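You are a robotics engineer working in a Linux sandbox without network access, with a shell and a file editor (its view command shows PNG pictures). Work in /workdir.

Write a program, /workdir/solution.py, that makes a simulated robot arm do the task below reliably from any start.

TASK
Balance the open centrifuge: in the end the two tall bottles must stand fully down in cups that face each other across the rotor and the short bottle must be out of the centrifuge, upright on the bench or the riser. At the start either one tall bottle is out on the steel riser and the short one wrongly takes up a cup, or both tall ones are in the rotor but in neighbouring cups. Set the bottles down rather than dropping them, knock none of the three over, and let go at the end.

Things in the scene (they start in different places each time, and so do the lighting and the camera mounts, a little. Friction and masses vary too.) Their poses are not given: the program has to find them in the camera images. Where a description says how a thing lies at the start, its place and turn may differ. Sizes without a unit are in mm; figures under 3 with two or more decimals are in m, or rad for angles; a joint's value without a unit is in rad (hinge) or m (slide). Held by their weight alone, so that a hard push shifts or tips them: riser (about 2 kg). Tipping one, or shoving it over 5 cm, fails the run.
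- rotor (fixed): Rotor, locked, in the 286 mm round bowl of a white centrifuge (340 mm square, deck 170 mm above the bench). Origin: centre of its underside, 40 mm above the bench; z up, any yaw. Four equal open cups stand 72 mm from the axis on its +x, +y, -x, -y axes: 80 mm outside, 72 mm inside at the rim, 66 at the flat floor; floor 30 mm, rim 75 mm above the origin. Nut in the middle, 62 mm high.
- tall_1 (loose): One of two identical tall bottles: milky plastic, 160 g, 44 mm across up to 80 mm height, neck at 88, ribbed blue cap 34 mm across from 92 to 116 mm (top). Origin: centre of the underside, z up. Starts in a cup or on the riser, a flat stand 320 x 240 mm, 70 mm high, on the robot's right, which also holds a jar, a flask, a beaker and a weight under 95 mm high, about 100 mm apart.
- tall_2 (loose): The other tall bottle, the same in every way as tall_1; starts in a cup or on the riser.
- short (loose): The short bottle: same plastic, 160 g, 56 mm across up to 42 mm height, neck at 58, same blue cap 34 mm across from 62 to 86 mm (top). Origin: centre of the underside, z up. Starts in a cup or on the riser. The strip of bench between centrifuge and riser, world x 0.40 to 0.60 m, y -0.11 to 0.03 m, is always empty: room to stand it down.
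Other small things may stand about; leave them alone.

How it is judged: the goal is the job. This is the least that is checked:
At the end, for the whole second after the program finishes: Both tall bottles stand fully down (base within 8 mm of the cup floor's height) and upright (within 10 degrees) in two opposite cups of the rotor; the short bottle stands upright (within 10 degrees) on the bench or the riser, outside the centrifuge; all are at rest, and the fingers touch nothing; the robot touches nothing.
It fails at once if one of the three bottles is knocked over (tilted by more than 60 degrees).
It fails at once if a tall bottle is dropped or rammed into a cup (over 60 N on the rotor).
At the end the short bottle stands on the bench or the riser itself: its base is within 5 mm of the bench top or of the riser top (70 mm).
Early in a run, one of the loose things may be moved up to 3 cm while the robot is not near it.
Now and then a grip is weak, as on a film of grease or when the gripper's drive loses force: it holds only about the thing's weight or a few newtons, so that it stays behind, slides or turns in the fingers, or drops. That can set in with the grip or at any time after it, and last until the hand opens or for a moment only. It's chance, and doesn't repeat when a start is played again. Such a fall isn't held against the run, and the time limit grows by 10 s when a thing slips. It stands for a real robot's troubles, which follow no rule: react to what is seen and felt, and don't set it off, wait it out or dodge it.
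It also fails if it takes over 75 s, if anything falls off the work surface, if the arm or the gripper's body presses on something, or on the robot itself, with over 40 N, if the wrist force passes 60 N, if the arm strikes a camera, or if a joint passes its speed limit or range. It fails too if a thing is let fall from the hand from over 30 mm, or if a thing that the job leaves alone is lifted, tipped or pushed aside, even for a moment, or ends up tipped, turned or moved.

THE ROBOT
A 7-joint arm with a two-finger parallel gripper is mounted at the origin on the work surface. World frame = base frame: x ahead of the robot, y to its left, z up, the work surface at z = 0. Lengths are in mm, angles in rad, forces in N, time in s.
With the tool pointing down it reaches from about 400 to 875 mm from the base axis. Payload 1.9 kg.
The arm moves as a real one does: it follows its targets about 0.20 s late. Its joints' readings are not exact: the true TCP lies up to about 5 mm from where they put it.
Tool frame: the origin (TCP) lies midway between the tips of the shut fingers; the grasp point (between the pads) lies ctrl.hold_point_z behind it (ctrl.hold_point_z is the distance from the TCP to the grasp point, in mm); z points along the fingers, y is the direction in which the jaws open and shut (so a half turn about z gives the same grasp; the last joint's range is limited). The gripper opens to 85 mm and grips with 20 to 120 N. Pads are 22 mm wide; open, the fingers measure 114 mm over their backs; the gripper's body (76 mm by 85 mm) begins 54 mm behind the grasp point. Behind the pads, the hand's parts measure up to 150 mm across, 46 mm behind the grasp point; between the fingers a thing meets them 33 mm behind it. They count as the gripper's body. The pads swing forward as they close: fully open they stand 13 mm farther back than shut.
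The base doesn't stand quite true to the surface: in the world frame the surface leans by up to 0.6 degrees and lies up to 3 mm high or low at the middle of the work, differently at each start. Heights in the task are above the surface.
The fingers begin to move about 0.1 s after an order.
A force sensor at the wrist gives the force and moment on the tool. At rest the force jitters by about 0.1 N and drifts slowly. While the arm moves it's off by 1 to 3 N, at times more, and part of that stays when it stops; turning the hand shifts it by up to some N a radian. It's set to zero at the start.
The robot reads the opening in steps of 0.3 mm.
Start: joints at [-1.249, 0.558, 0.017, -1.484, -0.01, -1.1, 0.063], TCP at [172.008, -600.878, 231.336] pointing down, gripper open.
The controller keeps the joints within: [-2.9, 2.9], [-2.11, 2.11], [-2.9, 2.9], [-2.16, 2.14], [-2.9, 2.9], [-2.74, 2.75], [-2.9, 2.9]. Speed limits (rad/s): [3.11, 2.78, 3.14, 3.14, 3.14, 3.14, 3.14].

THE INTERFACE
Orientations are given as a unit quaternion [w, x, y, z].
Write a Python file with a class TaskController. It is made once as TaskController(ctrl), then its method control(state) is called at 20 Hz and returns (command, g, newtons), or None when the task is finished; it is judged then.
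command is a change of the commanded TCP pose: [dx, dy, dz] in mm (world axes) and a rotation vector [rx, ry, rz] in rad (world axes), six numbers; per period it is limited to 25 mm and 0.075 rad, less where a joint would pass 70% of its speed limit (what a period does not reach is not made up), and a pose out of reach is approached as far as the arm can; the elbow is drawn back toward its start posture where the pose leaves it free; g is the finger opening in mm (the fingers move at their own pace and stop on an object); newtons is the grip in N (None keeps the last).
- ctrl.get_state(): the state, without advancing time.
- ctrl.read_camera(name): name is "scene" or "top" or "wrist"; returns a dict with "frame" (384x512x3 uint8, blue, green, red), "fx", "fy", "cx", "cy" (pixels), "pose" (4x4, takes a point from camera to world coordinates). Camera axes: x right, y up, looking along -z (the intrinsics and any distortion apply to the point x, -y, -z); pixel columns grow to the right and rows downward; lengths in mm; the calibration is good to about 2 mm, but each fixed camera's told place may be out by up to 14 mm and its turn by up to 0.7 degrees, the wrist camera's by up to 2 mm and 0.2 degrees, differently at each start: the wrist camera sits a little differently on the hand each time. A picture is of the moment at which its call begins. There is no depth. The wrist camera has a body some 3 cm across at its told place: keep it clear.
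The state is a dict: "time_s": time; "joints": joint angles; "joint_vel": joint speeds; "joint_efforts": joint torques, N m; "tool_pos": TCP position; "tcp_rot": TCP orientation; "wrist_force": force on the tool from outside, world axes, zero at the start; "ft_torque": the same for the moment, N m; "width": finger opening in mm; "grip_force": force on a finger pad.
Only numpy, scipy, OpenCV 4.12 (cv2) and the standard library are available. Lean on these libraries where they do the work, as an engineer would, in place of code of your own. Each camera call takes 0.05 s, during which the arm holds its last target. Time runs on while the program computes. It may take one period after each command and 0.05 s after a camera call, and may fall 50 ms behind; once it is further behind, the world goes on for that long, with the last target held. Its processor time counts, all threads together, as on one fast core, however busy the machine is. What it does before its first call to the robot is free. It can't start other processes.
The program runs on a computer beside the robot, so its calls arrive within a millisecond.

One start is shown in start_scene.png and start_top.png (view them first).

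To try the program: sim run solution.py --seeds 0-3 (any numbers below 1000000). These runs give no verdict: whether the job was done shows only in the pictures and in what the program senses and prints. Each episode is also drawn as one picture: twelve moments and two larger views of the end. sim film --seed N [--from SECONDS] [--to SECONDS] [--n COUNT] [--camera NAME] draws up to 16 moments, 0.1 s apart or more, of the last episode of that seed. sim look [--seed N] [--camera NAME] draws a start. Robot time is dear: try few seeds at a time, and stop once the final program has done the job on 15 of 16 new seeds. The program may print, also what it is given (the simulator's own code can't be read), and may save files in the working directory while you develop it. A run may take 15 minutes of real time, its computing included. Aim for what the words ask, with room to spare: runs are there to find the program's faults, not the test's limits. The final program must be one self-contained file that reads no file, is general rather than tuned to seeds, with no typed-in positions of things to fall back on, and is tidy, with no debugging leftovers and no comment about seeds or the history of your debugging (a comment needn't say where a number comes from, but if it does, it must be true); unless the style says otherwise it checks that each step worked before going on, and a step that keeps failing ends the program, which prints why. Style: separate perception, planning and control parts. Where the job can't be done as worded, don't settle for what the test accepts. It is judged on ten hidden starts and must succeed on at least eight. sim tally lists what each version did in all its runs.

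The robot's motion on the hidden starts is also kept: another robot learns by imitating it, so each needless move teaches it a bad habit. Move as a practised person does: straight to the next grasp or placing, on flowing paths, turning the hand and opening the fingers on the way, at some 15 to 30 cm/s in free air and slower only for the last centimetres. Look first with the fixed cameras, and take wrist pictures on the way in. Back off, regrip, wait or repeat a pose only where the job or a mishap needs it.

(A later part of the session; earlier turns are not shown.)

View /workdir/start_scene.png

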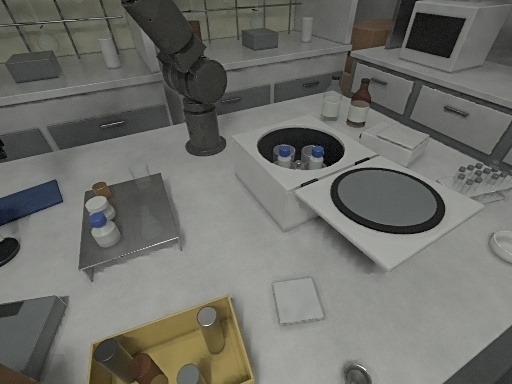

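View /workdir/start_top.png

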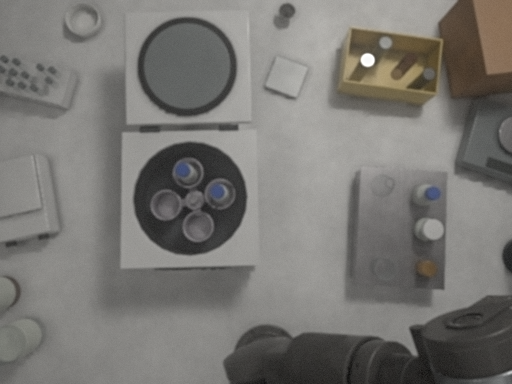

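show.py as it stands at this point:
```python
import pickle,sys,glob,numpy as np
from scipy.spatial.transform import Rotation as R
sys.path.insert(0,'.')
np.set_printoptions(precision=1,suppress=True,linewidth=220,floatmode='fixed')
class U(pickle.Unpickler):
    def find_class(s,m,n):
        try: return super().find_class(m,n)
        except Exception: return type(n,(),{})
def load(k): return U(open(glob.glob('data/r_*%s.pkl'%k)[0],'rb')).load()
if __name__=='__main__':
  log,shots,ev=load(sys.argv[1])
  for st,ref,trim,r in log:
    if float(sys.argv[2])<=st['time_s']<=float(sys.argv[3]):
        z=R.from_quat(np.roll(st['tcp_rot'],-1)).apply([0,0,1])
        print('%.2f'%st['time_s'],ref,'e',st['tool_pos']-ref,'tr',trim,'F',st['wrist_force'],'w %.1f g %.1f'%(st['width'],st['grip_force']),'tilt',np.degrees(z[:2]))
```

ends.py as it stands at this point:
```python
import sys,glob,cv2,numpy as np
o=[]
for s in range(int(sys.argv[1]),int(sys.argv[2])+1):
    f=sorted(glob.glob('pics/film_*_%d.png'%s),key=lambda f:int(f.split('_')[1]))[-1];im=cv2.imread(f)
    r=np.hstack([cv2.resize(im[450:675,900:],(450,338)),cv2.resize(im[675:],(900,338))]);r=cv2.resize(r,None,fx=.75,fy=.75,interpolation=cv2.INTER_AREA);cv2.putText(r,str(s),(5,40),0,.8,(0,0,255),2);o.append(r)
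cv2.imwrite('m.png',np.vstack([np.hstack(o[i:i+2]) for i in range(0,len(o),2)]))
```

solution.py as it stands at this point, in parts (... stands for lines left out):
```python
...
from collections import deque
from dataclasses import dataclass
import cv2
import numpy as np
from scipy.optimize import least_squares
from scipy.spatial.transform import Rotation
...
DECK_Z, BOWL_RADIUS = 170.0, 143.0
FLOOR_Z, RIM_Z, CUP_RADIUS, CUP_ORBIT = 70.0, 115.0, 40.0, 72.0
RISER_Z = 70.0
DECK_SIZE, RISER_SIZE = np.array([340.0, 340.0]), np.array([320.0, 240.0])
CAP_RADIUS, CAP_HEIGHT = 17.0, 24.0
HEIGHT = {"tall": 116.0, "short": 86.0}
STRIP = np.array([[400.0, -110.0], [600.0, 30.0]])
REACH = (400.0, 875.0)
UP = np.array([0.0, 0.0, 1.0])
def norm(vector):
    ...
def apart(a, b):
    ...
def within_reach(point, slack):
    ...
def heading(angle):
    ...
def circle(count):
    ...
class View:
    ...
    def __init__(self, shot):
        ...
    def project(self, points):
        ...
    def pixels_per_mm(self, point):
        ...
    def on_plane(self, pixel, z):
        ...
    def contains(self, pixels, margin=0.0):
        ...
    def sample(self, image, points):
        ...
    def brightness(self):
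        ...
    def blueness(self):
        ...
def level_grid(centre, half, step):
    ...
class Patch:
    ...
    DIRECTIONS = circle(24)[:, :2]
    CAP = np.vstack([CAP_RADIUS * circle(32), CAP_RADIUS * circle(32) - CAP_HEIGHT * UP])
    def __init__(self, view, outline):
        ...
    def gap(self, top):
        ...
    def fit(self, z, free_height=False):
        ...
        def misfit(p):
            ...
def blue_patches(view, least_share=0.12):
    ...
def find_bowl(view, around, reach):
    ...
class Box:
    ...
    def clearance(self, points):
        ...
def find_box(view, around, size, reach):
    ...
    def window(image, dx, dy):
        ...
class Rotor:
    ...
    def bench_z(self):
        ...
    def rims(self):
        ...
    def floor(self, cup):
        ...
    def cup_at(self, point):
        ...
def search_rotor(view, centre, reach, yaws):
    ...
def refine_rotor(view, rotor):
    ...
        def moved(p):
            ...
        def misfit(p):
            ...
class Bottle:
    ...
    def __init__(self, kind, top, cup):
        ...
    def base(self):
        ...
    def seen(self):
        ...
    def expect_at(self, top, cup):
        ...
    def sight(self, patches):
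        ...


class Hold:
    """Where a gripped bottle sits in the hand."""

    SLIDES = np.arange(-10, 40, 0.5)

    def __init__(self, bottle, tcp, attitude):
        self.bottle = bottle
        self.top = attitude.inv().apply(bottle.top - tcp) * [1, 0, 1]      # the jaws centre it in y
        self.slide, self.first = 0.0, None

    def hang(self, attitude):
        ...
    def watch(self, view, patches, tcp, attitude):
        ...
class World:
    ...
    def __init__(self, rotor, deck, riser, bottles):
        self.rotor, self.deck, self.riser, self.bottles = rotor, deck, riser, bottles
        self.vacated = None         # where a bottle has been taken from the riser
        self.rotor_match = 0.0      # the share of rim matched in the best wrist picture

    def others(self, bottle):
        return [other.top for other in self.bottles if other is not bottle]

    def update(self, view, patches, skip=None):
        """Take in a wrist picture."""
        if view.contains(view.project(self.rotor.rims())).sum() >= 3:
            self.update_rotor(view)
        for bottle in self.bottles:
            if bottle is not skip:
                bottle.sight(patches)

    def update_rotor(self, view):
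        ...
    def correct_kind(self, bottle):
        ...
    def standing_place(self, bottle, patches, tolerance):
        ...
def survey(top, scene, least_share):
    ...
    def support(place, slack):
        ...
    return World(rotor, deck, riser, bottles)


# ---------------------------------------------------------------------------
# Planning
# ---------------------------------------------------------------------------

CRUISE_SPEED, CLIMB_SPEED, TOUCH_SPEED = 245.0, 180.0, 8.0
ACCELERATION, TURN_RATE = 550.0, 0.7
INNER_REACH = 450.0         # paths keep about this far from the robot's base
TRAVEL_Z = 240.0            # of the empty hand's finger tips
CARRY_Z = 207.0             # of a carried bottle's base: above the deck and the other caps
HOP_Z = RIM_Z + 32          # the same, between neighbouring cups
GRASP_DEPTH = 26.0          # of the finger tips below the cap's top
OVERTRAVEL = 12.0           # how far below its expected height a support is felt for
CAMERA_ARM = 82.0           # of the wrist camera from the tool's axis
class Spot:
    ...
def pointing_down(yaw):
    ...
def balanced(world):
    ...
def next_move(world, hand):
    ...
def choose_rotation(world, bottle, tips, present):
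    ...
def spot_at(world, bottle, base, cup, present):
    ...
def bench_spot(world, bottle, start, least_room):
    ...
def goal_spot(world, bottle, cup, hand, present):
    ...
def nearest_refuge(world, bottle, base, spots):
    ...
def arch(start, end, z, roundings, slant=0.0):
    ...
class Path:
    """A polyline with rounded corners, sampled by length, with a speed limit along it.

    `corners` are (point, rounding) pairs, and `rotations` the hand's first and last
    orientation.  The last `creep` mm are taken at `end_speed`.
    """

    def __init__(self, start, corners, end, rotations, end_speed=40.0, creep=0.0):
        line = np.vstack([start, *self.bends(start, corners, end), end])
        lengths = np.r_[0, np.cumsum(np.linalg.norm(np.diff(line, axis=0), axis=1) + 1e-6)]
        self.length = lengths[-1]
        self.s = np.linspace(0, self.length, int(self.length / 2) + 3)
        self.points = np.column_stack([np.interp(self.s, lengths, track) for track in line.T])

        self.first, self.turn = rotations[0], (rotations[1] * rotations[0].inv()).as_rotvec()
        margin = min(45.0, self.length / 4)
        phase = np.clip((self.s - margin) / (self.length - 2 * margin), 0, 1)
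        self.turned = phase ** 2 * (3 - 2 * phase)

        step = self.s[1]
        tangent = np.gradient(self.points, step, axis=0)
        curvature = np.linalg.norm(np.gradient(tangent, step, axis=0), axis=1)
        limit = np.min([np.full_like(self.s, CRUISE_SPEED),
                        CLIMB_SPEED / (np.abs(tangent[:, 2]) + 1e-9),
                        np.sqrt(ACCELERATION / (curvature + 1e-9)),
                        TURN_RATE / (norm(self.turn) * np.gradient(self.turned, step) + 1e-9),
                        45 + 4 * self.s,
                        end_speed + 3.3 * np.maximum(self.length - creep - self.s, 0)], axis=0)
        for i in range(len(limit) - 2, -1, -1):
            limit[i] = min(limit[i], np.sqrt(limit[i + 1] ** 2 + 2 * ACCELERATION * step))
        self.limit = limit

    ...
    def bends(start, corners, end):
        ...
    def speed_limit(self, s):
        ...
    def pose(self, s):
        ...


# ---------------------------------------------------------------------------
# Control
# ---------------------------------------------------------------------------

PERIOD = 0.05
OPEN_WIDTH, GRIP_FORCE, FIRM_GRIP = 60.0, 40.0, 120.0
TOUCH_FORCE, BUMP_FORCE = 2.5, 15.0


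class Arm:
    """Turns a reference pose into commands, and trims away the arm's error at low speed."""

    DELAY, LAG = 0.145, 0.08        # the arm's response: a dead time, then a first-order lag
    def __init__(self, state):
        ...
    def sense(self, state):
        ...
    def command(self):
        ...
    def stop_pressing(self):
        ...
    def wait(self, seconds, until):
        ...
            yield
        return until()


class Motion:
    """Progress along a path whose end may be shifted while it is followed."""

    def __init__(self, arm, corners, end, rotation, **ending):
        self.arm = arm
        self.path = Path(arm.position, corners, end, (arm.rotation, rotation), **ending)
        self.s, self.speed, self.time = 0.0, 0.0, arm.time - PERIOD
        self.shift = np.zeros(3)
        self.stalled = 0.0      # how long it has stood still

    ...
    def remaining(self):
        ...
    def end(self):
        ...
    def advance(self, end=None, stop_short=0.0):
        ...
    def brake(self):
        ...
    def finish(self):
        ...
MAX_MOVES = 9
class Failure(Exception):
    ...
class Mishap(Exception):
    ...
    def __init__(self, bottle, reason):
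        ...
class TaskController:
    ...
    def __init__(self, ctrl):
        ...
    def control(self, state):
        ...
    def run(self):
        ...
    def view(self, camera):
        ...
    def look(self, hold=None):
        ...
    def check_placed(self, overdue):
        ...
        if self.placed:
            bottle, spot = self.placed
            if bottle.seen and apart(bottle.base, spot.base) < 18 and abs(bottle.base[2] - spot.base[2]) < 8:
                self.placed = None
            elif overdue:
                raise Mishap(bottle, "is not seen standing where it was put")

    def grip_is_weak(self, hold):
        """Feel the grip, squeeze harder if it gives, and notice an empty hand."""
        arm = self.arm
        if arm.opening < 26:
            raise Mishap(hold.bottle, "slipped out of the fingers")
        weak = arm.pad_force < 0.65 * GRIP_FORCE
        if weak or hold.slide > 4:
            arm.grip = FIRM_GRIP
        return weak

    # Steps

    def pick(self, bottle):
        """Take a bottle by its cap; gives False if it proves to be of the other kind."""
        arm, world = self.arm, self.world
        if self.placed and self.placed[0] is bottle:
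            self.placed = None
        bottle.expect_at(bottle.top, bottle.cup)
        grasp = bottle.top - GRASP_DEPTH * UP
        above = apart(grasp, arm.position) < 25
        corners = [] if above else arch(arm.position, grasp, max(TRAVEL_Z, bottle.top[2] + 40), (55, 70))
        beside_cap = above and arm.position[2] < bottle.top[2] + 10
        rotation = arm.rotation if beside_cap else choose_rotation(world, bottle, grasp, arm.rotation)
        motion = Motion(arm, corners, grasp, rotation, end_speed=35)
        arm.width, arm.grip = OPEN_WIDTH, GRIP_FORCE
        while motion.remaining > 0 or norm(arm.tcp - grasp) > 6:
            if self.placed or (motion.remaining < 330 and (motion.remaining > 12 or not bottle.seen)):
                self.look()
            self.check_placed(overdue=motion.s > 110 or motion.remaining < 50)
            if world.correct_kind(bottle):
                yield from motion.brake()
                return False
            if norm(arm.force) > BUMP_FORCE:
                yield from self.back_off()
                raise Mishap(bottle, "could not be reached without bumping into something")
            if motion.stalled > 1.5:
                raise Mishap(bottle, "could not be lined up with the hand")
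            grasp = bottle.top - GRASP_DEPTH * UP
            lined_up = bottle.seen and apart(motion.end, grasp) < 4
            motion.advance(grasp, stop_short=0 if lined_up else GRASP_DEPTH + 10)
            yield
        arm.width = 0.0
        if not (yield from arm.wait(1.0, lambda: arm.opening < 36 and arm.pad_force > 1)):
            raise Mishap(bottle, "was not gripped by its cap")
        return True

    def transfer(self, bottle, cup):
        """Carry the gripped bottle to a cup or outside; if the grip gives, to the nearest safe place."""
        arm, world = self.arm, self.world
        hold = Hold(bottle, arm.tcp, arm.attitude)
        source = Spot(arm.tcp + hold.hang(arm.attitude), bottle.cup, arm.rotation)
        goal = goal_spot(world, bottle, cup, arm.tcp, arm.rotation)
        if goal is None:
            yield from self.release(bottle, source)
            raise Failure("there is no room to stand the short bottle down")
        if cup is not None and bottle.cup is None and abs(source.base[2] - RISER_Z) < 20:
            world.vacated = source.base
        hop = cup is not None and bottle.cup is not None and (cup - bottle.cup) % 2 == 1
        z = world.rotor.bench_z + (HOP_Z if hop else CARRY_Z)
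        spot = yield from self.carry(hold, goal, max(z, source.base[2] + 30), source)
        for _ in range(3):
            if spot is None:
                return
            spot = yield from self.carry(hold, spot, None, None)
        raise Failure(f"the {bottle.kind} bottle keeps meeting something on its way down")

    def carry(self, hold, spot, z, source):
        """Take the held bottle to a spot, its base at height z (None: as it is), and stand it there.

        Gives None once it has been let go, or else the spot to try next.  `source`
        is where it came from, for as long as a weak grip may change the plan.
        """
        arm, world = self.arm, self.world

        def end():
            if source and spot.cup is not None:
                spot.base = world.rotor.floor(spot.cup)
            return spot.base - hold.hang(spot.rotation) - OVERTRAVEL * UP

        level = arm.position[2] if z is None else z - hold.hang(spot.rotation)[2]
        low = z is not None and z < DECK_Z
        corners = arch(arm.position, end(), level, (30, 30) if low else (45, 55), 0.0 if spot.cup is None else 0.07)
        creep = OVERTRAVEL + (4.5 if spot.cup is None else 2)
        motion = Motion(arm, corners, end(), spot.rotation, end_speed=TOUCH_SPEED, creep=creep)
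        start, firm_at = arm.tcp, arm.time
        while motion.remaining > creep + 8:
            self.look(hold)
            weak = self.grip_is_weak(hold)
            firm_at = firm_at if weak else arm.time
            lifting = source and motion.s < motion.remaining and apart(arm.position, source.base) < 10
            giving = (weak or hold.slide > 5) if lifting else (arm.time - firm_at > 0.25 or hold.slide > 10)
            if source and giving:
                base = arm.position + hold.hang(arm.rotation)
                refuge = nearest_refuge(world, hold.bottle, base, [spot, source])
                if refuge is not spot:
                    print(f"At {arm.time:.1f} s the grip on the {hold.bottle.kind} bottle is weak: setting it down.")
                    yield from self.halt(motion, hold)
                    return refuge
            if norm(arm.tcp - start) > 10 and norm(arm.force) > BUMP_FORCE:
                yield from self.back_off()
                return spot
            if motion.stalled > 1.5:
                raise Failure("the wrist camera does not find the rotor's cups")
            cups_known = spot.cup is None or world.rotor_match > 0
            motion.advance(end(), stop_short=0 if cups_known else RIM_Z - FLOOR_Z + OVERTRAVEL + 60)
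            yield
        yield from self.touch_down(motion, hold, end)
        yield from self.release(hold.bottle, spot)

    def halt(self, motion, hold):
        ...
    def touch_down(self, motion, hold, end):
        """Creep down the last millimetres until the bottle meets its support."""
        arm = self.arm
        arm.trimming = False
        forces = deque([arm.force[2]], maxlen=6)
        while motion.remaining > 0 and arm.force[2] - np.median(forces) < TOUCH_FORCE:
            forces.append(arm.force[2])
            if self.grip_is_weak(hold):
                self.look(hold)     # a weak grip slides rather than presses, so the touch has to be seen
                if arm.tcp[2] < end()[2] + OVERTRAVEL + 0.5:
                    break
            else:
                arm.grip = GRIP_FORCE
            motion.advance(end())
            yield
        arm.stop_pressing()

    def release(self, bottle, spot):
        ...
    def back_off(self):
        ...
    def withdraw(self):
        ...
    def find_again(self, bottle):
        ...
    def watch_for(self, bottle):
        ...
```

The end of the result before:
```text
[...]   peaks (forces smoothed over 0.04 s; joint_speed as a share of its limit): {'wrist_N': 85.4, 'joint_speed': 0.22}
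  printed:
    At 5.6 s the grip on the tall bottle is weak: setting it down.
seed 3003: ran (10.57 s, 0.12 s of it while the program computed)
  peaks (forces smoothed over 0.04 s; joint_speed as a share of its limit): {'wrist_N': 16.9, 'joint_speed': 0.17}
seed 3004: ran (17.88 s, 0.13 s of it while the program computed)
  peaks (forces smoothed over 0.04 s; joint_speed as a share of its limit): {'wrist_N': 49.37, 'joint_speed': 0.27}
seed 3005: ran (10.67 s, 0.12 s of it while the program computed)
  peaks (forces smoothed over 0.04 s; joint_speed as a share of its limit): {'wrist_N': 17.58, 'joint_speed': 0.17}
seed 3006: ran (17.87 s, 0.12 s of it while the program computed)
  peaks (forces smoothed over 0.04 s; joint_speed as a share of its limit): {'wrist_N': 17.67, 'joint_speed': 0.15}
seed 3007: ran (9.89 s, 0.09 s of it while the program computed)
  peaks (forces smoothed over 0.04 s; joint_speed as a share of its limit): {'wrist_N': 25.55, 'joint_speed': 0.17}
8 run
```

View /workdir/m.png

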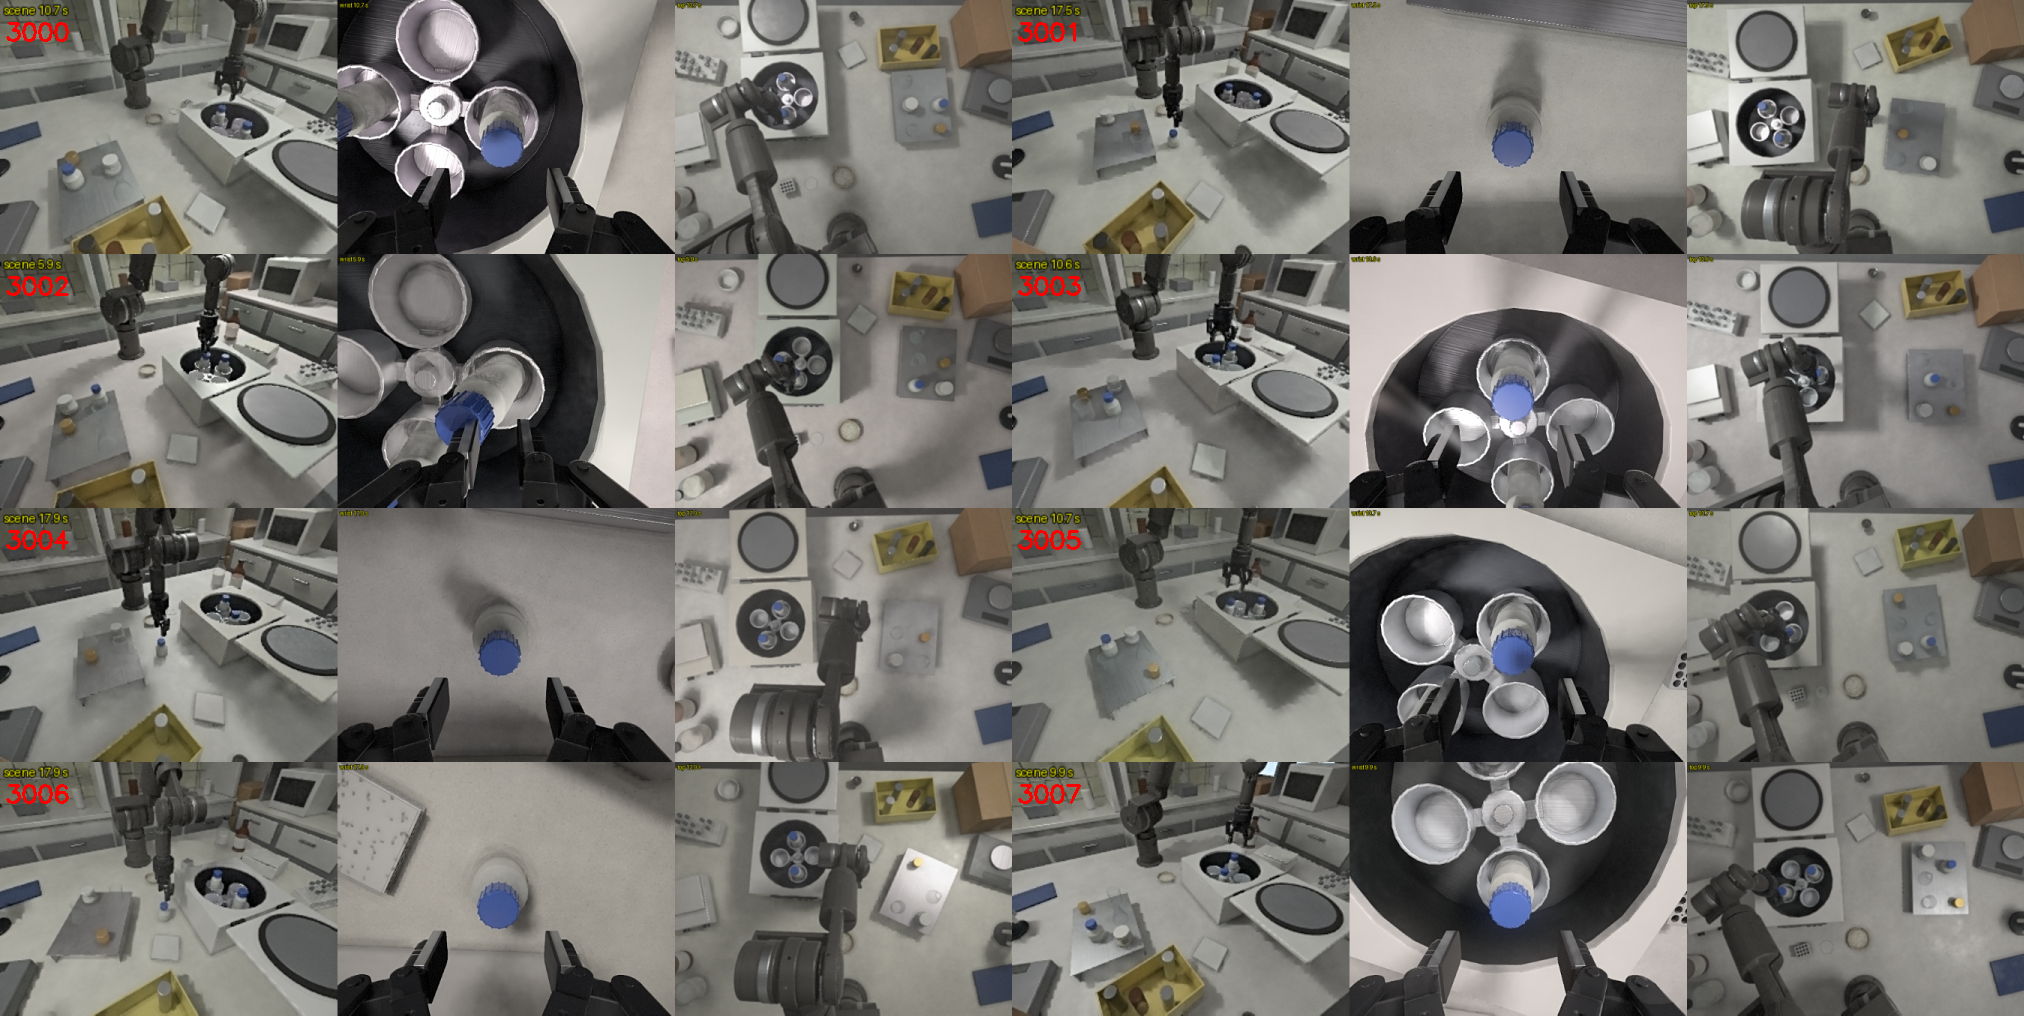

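```bash
cd /workdir; sim film --seed 3002 --from 4.8 --to 5.95 --n 12 --camera wrist; sim run dev.py --seeds 3004
```

```text
picture: /workdir/pics/part_1_3002.png
seed 3004: ran (18.05 s, 0.2 s of it while the program computed)
  peaks (forces smoothed over 0.04 s; joint_speed as a share of its limit): {'wrist_N': 45.74, 'joint_speed': 0.27}
  printed:
    0.00 pick tall [ 579.2 -249.6  186. ] None
    3.71  gripped True [-0.4 -1.9  1.4] top [ 568.3 -261.4  190.9] n 8 wt 0.85 q7 0.9
    7.91  rim [ 0.5  4.3 42.9] match 0.77
    8.66  touch [ 1.7 -2.9  3.5] [-0.6 -1.7 16.4] slide 1.0
    8.86 pick short [496.3 253.6 163.6] 2
    11.61  gripped True [ 0.2 -1.6  0. ] top [497.6 251.3 160.5] n 12 wt 1.00 q7 1.0
    15.61  touch [-0.3  0.4  7.1] [-7.7  3.  37.8] slide -0.5
    16.66 end [('tall', 3, array([-0.6, -0.9,  0.6])), ('short', None, array([500.1, -35. ,  -0.8])), ('tall', 1, array([ 1.6, -0.3,  2.2]))]
    cpu max 0.026 q4min -1.92 file 617419630
seed 3004 drawn, picture: /workdir/pics/film_76_3004.png
1 run
```

View /workdir/pics/part_1_3002.png

```bash
cd /workdir; python3 show.py 617419630 15.1 15.9; python3 show.py 617419630 8.3 8.9
```

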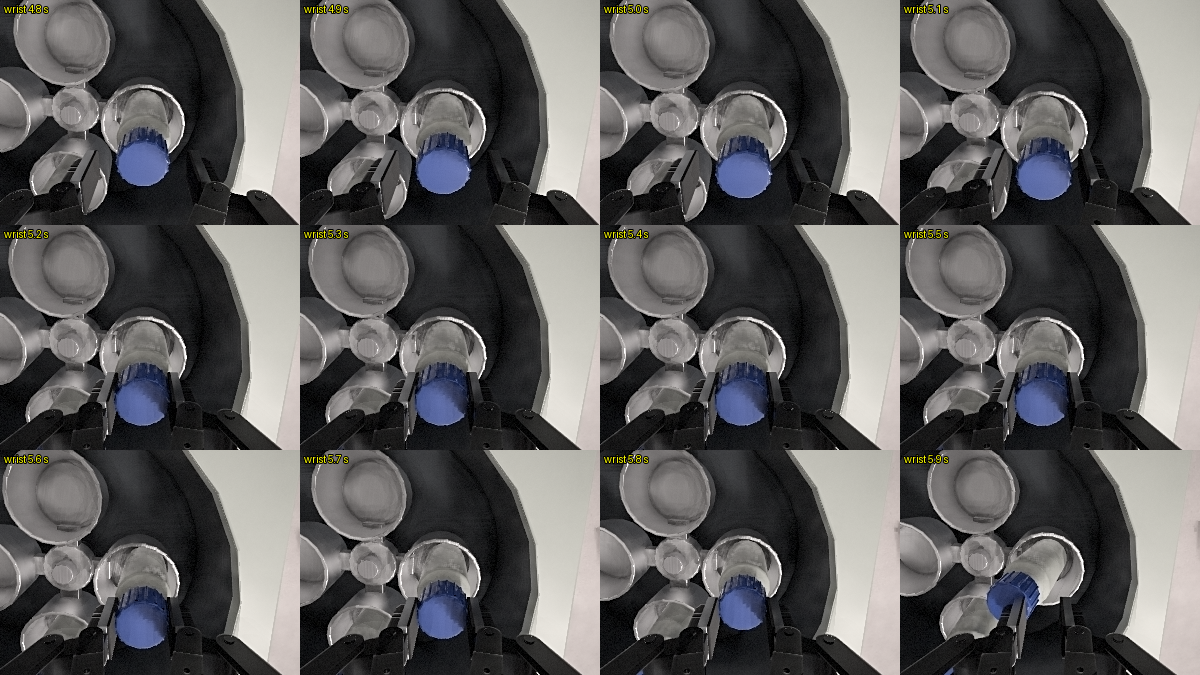

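```text
15.11 [500.0 -40.6  70.0] e [-1.2 -3.6 18.5] tr [-0.3  0.8 -1.5] F [ 0.3  0.3 -1.0] w 32.8 g 40.0 tilt [-0.1 -0.3]
15.21 [500.0 -40.6  68.6] e [-0.9 -1.8 11.8] tr [-0.2  0.9 -1.4] F [ 0.3  0.1 -1.3] w 32.8 g 39.9 tilt [-0.1 -0.2]
15.26 [500.0 -40.6  67.4] e [-0.7 -1.3 10.0] tr [-0.2  0.9 -1.4] F [-0.3  0.2 -0.9] w 32.8 g 39.9 tilt [-0.0 -0.2]
15.31 [500.0 -40.6  66.4] e [-0.5 -0.9  8.5] tr [-0.2  0.9 -1.4] F [-0.1  0.8 -1.3] w 32.8 g 39.9 tilt [-0.0 -0.2]
15.36 [500.0 -40.6  65.6] e [-0.3 -0.5  7.0] tr [-0.2  0.9 -1.4] F [ 0.0  0.4 -0.7] w 32.8 g 39.9 tilt [ 0.0 -0.2]
15.41 [500.0 -40.6  64.9] e [-0.3 -0.3  5.8] tr [-0.2  0.9 -1.4] F [-0.1 -0.1 -1.2] w 32.8 g 39.9 tilt [ 0.0 -0.1]
15.46 [500.0 -40.6  64.3] e [-0.2 -0.0  4.7] tr [-0.2  0.9 -1.4] F [-0.1  0.1 -1.3] w 32.8 g 39.9 tilt [ 0.0 -0.1]
15.51 [500.0 -40.6  63.7] e [-0.2  0.1  3.9] tr [-0.2  0.9 -1.4] F [ 0.2  0.4 -1.4] w 32.8 g 39.9 tilt [ 0.0 -0.1]
15.56 [500.0 -40.6  63.2] e [-0.2  0.3  3.2] tr [-0.2  0.9 -1.4] F [ 0.1  0.4 -1.1] w 32.8 g 39.9 tilt [ 0.0 -0.1]
15.61 [500.0 -40.6  66.4] e [-0.3  0.4 -0.5] tr [-0.2  0.9 -1.4] F [-7.7  3.0 37.8] w 32.8 g 43.9 tilt [-0.0 -0.1]
15.66 [500.0 -40.6  66.4] e [-0.3  0.4 -0.5] tr [-0.2  0.9 -1.4] F [-9.1  4.5 44.2] w 32.8 g 44.3 tilt [-0.0 -0.1]
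15.71 [500.0 -40.6  66.4] e [-0.3  0.4 -0.6] tr [-0.2  0.9 -1.4] F [-10.6   4.1  49.1] w 32.8 g 44.8 tilt [-0.0 -0.0]
15.76 [500.0 -40.6  66.4] e [ 0.2  0.5 -1.1] tr [-0.2  0.9 -1.4] F [-0.0 -0.2  0.1] w 38.7 g 0.0 tilt [ 0.1 -0.0]
15.81 [500.0 -40.6  69.7] e [ 0.1  0.9 -4.7] tr [-0.2  0.8 -1.4] F [-0.1  0.3 -0.5] w 45.9 g 0.0 tilt [ 0.1 -0.0]
8.31 [459.6 345.2 165.0] e [-0.0  1.0  8.3] tr [-0.3 -0.2 -1.2] F [-0.6 -0.8 -1.2] w 32.8 g 39.8 tilt [0.1 0.0]
8.36 [459.6 345.2 164.3] e [0.1 0.4 6.8] tr [-0.3 -0.2 -1.2] F [-0.6 -0.2 -1.3] w 32.8 g 39.8 tilt [ 0.1 -0.0]
8.41 [459.6 345.3 163.7] e [ 0.3 -0.1  5.6] tr [-0.3 -0.2 -1.2] F [-0.1 -0.1 -1.2] w 32.8 g 39.8 tilt [ 0.1 -0.1]
8.46 [459.6 345.3 163.2] e [ 0.5 -0.5  4.6] tr [-0.3 -0.2 -1.2] F [ 0.0 -0.1 -1.5] w 32.8 g 39.8 tilt [ 0.1 -0.1]
8.51 [459.6 345.3 162.7] e [ 0.8 -0.9  3.8] tr [-0.3 -0.2 -1.2] F [-0.1 -0.1 -1.4] w 32.8 g 39.8 tilt [ 0.2 -0.2]
8.56 [459.6 345.4 162.3] e [ 1.1 -1.3  3.3] tr [-0.3 -0.2 -1.2] F [ 0.2  0.1 -1.8] w 32.8 g 39.8 tilt [ 0.2 -0.3]
8.61 [459.6 345.4 161.9] e [ 1.4 -1.6  2.9] tr [-0.3 -0.2 -1.2] F [ 0.8 -0.1 -1.2] w 32.8 g 39.8 tilt [ 0.3 -0.3]
8.66 [459.6 345.4 164.8] e [ 1.2 -1.6 -0.5] tr [-0.3 -0.2 -1.2] F [-0.6 -1.7 16.4] w 32.8 g 41.6 tilt [ 0.3 -0.3]
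8.71 [459.6 345.4 164.8] e [ 1.2 -1.8 -0.6] tr [-0.3 -0.2 -1.2] F [-2.3 -0.2 28.4] w 32.8 g 42.7 tilt [ 0.3 -0.3]
8.76 [459.6 345.4 164.8] e [ 1.1 -1.8 -0.6] tr [-0.3 -0.2 -1.2] F [-0.7  0.1 25.8] w 32.8 g 42.5 tilt [ 0.3 -0.3]
8.81 [459.6 345.4 164.8] e [ 0.4 -1.8 -1.0] tr [-0.3 -0.2 -1.2] F [0.0 0.2 0.5] w 38.4 g 0.0 tilt [ 0.2 -0.3]
8.86 [459.6 345.4 168.1] e [-0.1 -1.9 -4.6] tr [-0.3 -0.1 -1.1] F [ 0.3  0.0 -0.5] w 45.9 g 0.0 tilt [ 0.2 -0.3]
```

```bash
cd /workdir; python3 - <<'E'
s=open('solution.py').read()
def rep(a,b):
    global s
    assert s.count(a)==1,a
    s=s.replace(a,b)
rep("OPEN_WIDTH, GRIP_FORCE, FIRM_GRIP = 60.0, 40.0, 120.0\n","""OPEN_WIDTH, EMPTY_WIDTH = 60.0, 28.0
SHUT_WIDTH = 22.0           # fingers that lose the cap stop here, and do not close on top of it
GRIP_FORCE, LIGHT_GRIP = 40.0, 20.0
""")
rep("        arm.width = 0.0\n","        arm.width = SHUT_WIDTH\n")
a=s.index("    def grip_is_weak(");b=s.index("    # Steps")
s=s[:a]+'''    def grip_is_weak(self, hold):
        """Feel the grip, and notice an empty hand."""
        if self.arm.opening < EMPTY_WIDTH:
            raise Mishap(hold.bottle, "slipped out of the fingers")
        return self.arm.pad_force < 0.65 * self.arm.grip

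'''+s[b:]
rep("""        arm.trimming = False
""","""        arm.trimming = False
        if not self.grip_is_weak(hold):
            arm.grip = LIGHT_GRIP       # the stiff arm then cannot press hard through the bottle
""")
rep("""            else:
                arm.grip = GRIP_FORCE
""","")
rep("end_speed=40.0, creep=0.0):","start_speed=45.0, end_speed=40.0, creep=0.0):")
rep("45 + 4 * self.s,","start_speed + 3.5 * self.s,")
rep("rotation, **ending):","rotation, **speeds):");rep("rotation), **ending)","rotation), **speeds)")
rep("spot.rotation, end_speed=TOUCH_SPEED","spot.rotation, start_speed=LIFT_SPEED, end_speed=TOUCH_SPEED")
rep("CRUISE_SPEED, CLIMB_SPEED, TOUCH_SPEED = 245.0, 180.0, 8.0","CRUISE_SPEED, CLIMB_SPEED, LIFT_SPEED, TOUCH_SPEED = 245.0, 180.0, 22.0, 8.0")
rep("(4.5 if spot.cup is None else 2)","(6 if spot.cup is None else 3)")
rep("""                    yield from self.halt(motion, hold)
""","""                    if lifting:
                        motion.speed = 0.0      # any further rise is height for the bottle to fall
                    yield from self.halt(motion, hold)
""")
rep('''    def update(self, view, patches, skip=None):''','''    def cap_top(self, bottle):
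        """A bottle's top; in a cup, the rotor gives a second measure of its height."""
        if bottle.cup is None:
            return bottle.top
        return bottle.top + (self.rotor.floor(bottle.cup) - bottle.base) * UP / 2

    def update(self, view, patches, skip=None):''')
assert s.count("grasp = bottle.top - GRASP_DEPTH * UP")==2
s=s.replace("grasp = bottle.top - GRASP_DEPTH * UP","grasp = world.cap_top(bottle) - GRASP_DEPTH * UP")
rep("def __init__(self, bottle, tcp, attitude):","def __init__(self, bottle, top, tcp, attitude):")
rep("apply(bottle.top - tcp)","apply(top - tcp)")
rep("Hold(bottle, arm.tcp","Hold(bottle, world.cap_top(bottle), arm.tcp")
open('solution.py','w').write(s)
E
awk 'length>120' solution.py; sed -n '/^class TaskController/,$p' solution.py | sed -n '/def pick/,/def release/p'
cat solution.py wrap.py > dev.py; sim run dev.py --seeds 3004 | awk '!/  weak/ || (n++%4==0)'; sim run dev.py --seeds 3002| awk '!/  weak/ || (n++%4==0)'
sed 's/(6 if spot.cup is None else 3)/(-3 if spot.cup is None else -3)/' dev.py > devF.py; sim run devF.py --seeds 173
```

```text
    def pick(self, bottle):
        """Take a bottle by its cap; gives False if it proves to be of the other kind."""
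        arm, world = self.arm, self.world
        if self.placed and self.placed[0] is bottle:
            self.placed = None
        bottle.expect_at(bottle.top, bottle.cup)
        grasp = world.cap_top(bottle) - GRASP_DEPTH * UP
        above = apart(grasp, arm.position) < 25
        corners = [] if above else arch(arm.position, grasp, max(TRAVEL_Z, bottle.top[2] + 40), (55, 70))
        beside_cap = above and arm.position[2] < bottle.top[2] + 10
        rotation = arm.rotation if beside_cap else choose_rotation(world, bottle, grasp, arm.rotation)
        motion = Motion(arm, corners, grasp, rotation, end_speed=35)
        arm.width, arm.grip = OPEN_WIDTH, GRIP_FORCE
        while motion.remaining > 0 or norm(arm.tcp - grasp) > 6:
            if self.placed or (motion.remaining < 330 and (motion.remaining > 12 or not bottle.seen)):
                self.look()
            self.check_placed(overdue=motion.s > 110 or motion.remaining < 50)
            if world.correct_kind(bottle):
                yield from motion.brake()
                return False
            if norm(arm.force) > BUMP_FORCE:
                yield from self.back_off()
                raise Mishap(bottle, "could not be reached without bumping into something")
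            if motion.stalled > 1.5:
                raise Mishap(bottle, "could not be lined up with the hand")
            grasp = world.cap_top(bottle) - GRASP_DEPTH * UP
            lined_up = bottle.seen and apart(motion.end, grasp) < 4
            motion.advance(grasp, stop_short=0 if lined_up else GRASP_DEPTH + 10)
            yield
        arm.width = SHUT_WIDTH
        if not (yield from arm.wait(1.0, lambda: arm.opening < 36 and arm.pad_force > 1)):
            raise Mishap(bottle, "was not gripped by its cap")
        return True

    def transfer(self, bottle, cup):
        """Carry the gripped bottle to a cup or outside; if the grip gives, to the nearest safe place."""
        arm, world = self.arm, self.world
        hold = Hold(bottle, world.cap_top(bottle), arm.tcp, arm.attitude)
        source = Spot(arm.tcp + hold.hang(arm.attitude), bottle.cup, arm.rotation)
        goal = goal_spot(world, bottle, cup, arm.tcp, arm.rotation)
        if goal is None:
            yield from self.release(bottle, source)
            raise Failure("there is no room to stand the short bottle down")
        if cup is not None and bottle.cup is None and abs(source.base[2] - RISER_Z) < 20:
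            world.vacated = source.base
        hop = cup is not None and bottle.cup is not None and (cup - bottle.cup) % 2 == 1
        z = world.rotor.bench_z + (HOP_Z if hop else CARRY_Z)
        spot = yield from self.carry(hold, goal, max(z, source.base[2] + 30), source)
        for _ in range(3):
            if spot is None:
                return
            spot = yield from self.carry(hold, spot, None, None)
        raise Failure(f"the {bottle.kind} bottle keeps meeting something on its way down")

    def carry(self, hold, spot, z, source):
        """Take the held bottle to a spot, its base at height z (None: as it is), and stand it there.

        Gives None once it has been let go, or else the spot to try next.  `source`
        is where it came from, for as long as a weak grip may change the plan.
        """
        arm, world = self.arm, self.world

        def end():
            if source and spot.cup is not None:
                spot.base = world.rotor.floor(spot.cup)
            return spot.base - hold.hang(spot.rotation) - OVERTRAVEL * UP

        level = arm.position[2] if z is None else z - hold.hang(spot.rotation)[2]
        low = z is not None and z < DECK_Z
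        corners = arch(arm.position, end(), level, (30, 30) if low else (45, 55), 0.0 if spot.cup is None else 0.07)
        creep = OVERTRAVEL + (6 if spot.cup is None else 3)
        motion = Motion(arm, corners, end(), spot.rotation, start_speed=LIFT_SPEED, end_speed=TOUCH_SPEED, creep=creep)
        start, firm_at = arm.tcp, arm.time
        while motion.remaining > creep + 8:
            self.look(hold)
            weak = self.grip_is_weak(hold)
            firm_at = firm_at if weak else arm.time
            lifting = source and motion.s < motion.remaining and apart(arm.position, source.base) < 10
            giving = (weak or hold.slide > 5) if lifting else (arm.time - firm_at > 0.25 or hold.slide > 10)
            if source and giving:
                base = arm.position + hold.hang(arm.rotation)
                refuge = nearest_refuge(world, hold.bottle, base, [spot, source])
                if refuge is not spot:
                    print(f"At {arm.time:.1f} s the grip on the {hold.bottle.kind} bottle is weak: setting it down.")
                    if lifting:
                        motion.speed = 0.0      # any further rise is height for the bottle to fall
                    yield from self.halt(motion, hold)
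                    return refuge
            if norm(arm.tcp - start) > 10 and norm(arm.force) > BUMP_FORCE:
                yield from self.back_off()
                return spot
            if motion.stalled > 1.5:
                raise Failure("the wrist camera does not find the rotor's cups")
            cups_known = spot.cup is None or world.rotor_match > 0
            motion.advance(end(), stop_short=0 if cups_known else RIM_Z - FLOOR_Z + OVERTRAVEL + 60)
            yield
        yield from self.touch_down(motion, hold, end)
        yield from self.release(hold.bottle, spot)

    def halt(self, motion, hold):
        """Brake, and keep watch on the held bottle while the arm catches up."""
        arm = self.arm
        deadline = arm.time + 0.6
        while motion.speed > 0 or (norm(arm.position - arm.tcp) > 5 and arm.time < deadline):
            motion.advance(stop_short=np.inf)
            yield
            self.look(hold)
            self.grip_is_weak(hold)

    def touch_down(self, motion, hold, end):
        """Creep down the last millimetres until the bottle meets its support."""
        arm = self.arm
        arm.trimming = False
        if not self.grip_is_weak(hold):
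            arm.grip = LIGHT_GRIP       # the stiff arm then cannot press hard through the bottle
        forces = deque([arm.force[2]], maxlen=6)
        while motion.remaining > 0 and arm.force[2] - np.median(forces) < TOUCH_FORCE:
            forces.append(arm.force[2])
            if self.grip_is_weak(hold):
                self.look(hold)     # a weak grip slides rather than presses, so the touch has to be seen
                if arm.tcp[2] < end()[2] + OVERTRAVEL + 0.5:
                    break
            motion.advance(end())
            yield
        arm.stop_pressing()

    def release(self, bottle, spot):
seed 3004: ran (19.05 s, 0.2 s of it while the program computed)
  peaks (forces smoothed over 0.04 s; joint_speed as a share of its limit): {'wrist_N': 21.08, 'joint_speed': 0.27}
  printed:
    0.00 pick tall [ 579.2 -249.6  186. ] None
    3.71  gripped True [-0.5 -1.9  1.5] top [ 568.3 -261.4  191. ] n 7 wt 0.87 q7 0.9
    8.11  rim [ 0.7  4.2 39.7] match 0.77
    9.06  touch [ 0.1 -1.9  2. ] [-1.   0.4 10.4] slide 1.0
    9.26 pick short [496.4 253.7 162.1] 2
    12.06  gripped True [ 0.7 -0.9 -2.1] top [497.6 251.3 160.4] n 12 wt 1.00 q7 1.0
    16.61  touch [0.2 2.1 4.8] [-1.2  2.2  7.8] slide -1.0
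    17.66 end [('tall', 3, array([-0.5, -0.5, -0.5])), ('short', None, array([500.4, -33.4,  -0.7])), ('tall', 1, array([0.3, 1.1, 2. ]))]
    cpu max 0.024 q4min -1.92 file 77107598
seed 3004 drawn, picture: /workdir/pics/film_77_3004.png
1 run
seed 3002: ran (10.65 s, 0.1 s of it while the program computed)
  peaks (forces smoothed over 0.04 s; joint_speed as a share of its limit): {'wrist_N': 16.44, 'joint_speed': 0.22}
  printed:
    0.00 pick tall [472.6 236.6 186. ] 1
    5.20  gripped True [ 0.8 -1.5  1.4] top [477.4 229.  184.5] n 6 wt 1.00 q7 2.2
    7.00  rim [ 2.   5.8 41.5] match 0.73
    8.30  touch [-0.5  1.  -0.2] [-1.9  0.7 10.7] slide 0.5
    9.35 end [('tall', 0, array([-1. ,  0.9,  0. ])), ('tall', 2, array([-1.9,  1.7, -0.2])), ('short', None, array([ 442. , -259.6,   70. ]))]
    cpu max 0.017 q4min -1.95 file 436308960
seed 3002 drawn, picture: /workdir/pics/film_78_3002.png
1 run
seed 173: ran (17.5 s, 0.2 s of it while the program computed)
  peaks (forces smoothed over 0.04 s; joint_speed as a share of its limit): {'wrist_N': 42.27, 'joint_speed': 0.29}
  printed:
    0.00 pick tall [ 324.4 -306.3  186. ] None
    2.92  gripped True [-0.2 -0.5  1. ] top [ 324.5 -300.6  185.2] n 5 wt 0.81 q7 0.6
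    7.62  rim [ 2.3  3.5 40.8] match 0.72
    8.27  touch [ 3.  -3.1  1. ] [ 0.9  0.4 17.5] slide 0.0
    8.47 pick short [434.7 258.2 156.9] 2
    10.87  gripped True [ 1.1 -0.9  0.4] top [434.4 257.9 156.7] n 10 wt 1.00 q7 1.5
    13.07   weak 1.0 [445.8  48.7 269.8] 33.4 17.2
    15.07  touch [ 0.3  0.5 -0. ] [-0.8  4.3 19.5] slide 3.5
    16.12 end [('tall', 3, array([-0.4,  0.6,  0.5])), ('short', None, array([450.3, -38.7,  -0.4])), ('tall', 1, array([ 2.5, -2.5,  1.1]))]
    cpu max 0.024 q4min -2.06 file 339839050
seed 173 drawn, picture: /workdir/pics/film_79_173.png
1 run
```

```bash
cd /workdir; md5sum solution.py; sim run solution.py --seeds 4000-4007 | grep -v drawn; python3 ends.py 4000 4007
```

View /workdir/m.png

```text
49370f4a2f2b85f0ec22b76bba3ad3ea  solution.py
seed 4000: ran (19.98 s, 0.13 s of it while the program computed)
  peaks (forces smoothed over 0.04 s; joint_speed as a share of its limit): {'wrist_N': 16.08, 'joint_speed': 0.15}
seed 4001: ran (10.32 s, 0.12 s of it while the program computed)
  peaks (forces smoothed over 0.04 s; joint_speed as a share of its limit): {'wrist_N': 27.43, 'joint_speed': 0.18}
seed 4002: ran (18.57 s, 0.12 s of it while the program computed)
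  peaks (forces smoothed over 0.04 s; joint_speed as a share of its limit): {'wrist_N': 20.66, 'joint_speed': 0.19}
seed 4003: ran (19.22 s, 0.12 s of it while the program computed)
  peaks (forces smoothed over 0.04 s; joint_speed as a share of its limit): {'wrist_N': 29.32, 'joint_speed': 0.23}
seed 4004: ran (19.82 s, 0.12 s of it while the program computed)
  peaks (forces smoothed over 0.04 s; joint_speed as a share of its limit): {'wrist_N': 23.57, 'joint_speed': 0.17}
seed 4005: ran (17.94 s, 0.09 s of it while the program computed)
  peaks (forces smoothed over 0.04 s; joint_speed as a share of its limit): {'wrist_N': 21.7, 'joint_speed': 0.16}
seed 4006: ran (18.02 s, 0.12 s of it while the program computed)
  peaks (forces smoothed over 0.04 s; joint_speed as a share of its limit): {'wrist_N': 18.63, 'joint_speed': 0.17}
seed 4007: ran (10.6 s, 0.1 s of it while the program computed)
  peaks (forces smoothed over 0.04 s; joint_speed as a share of its limit): {'wrist_N': 21.74, 'joint_speed': 0.17}
8 run
```

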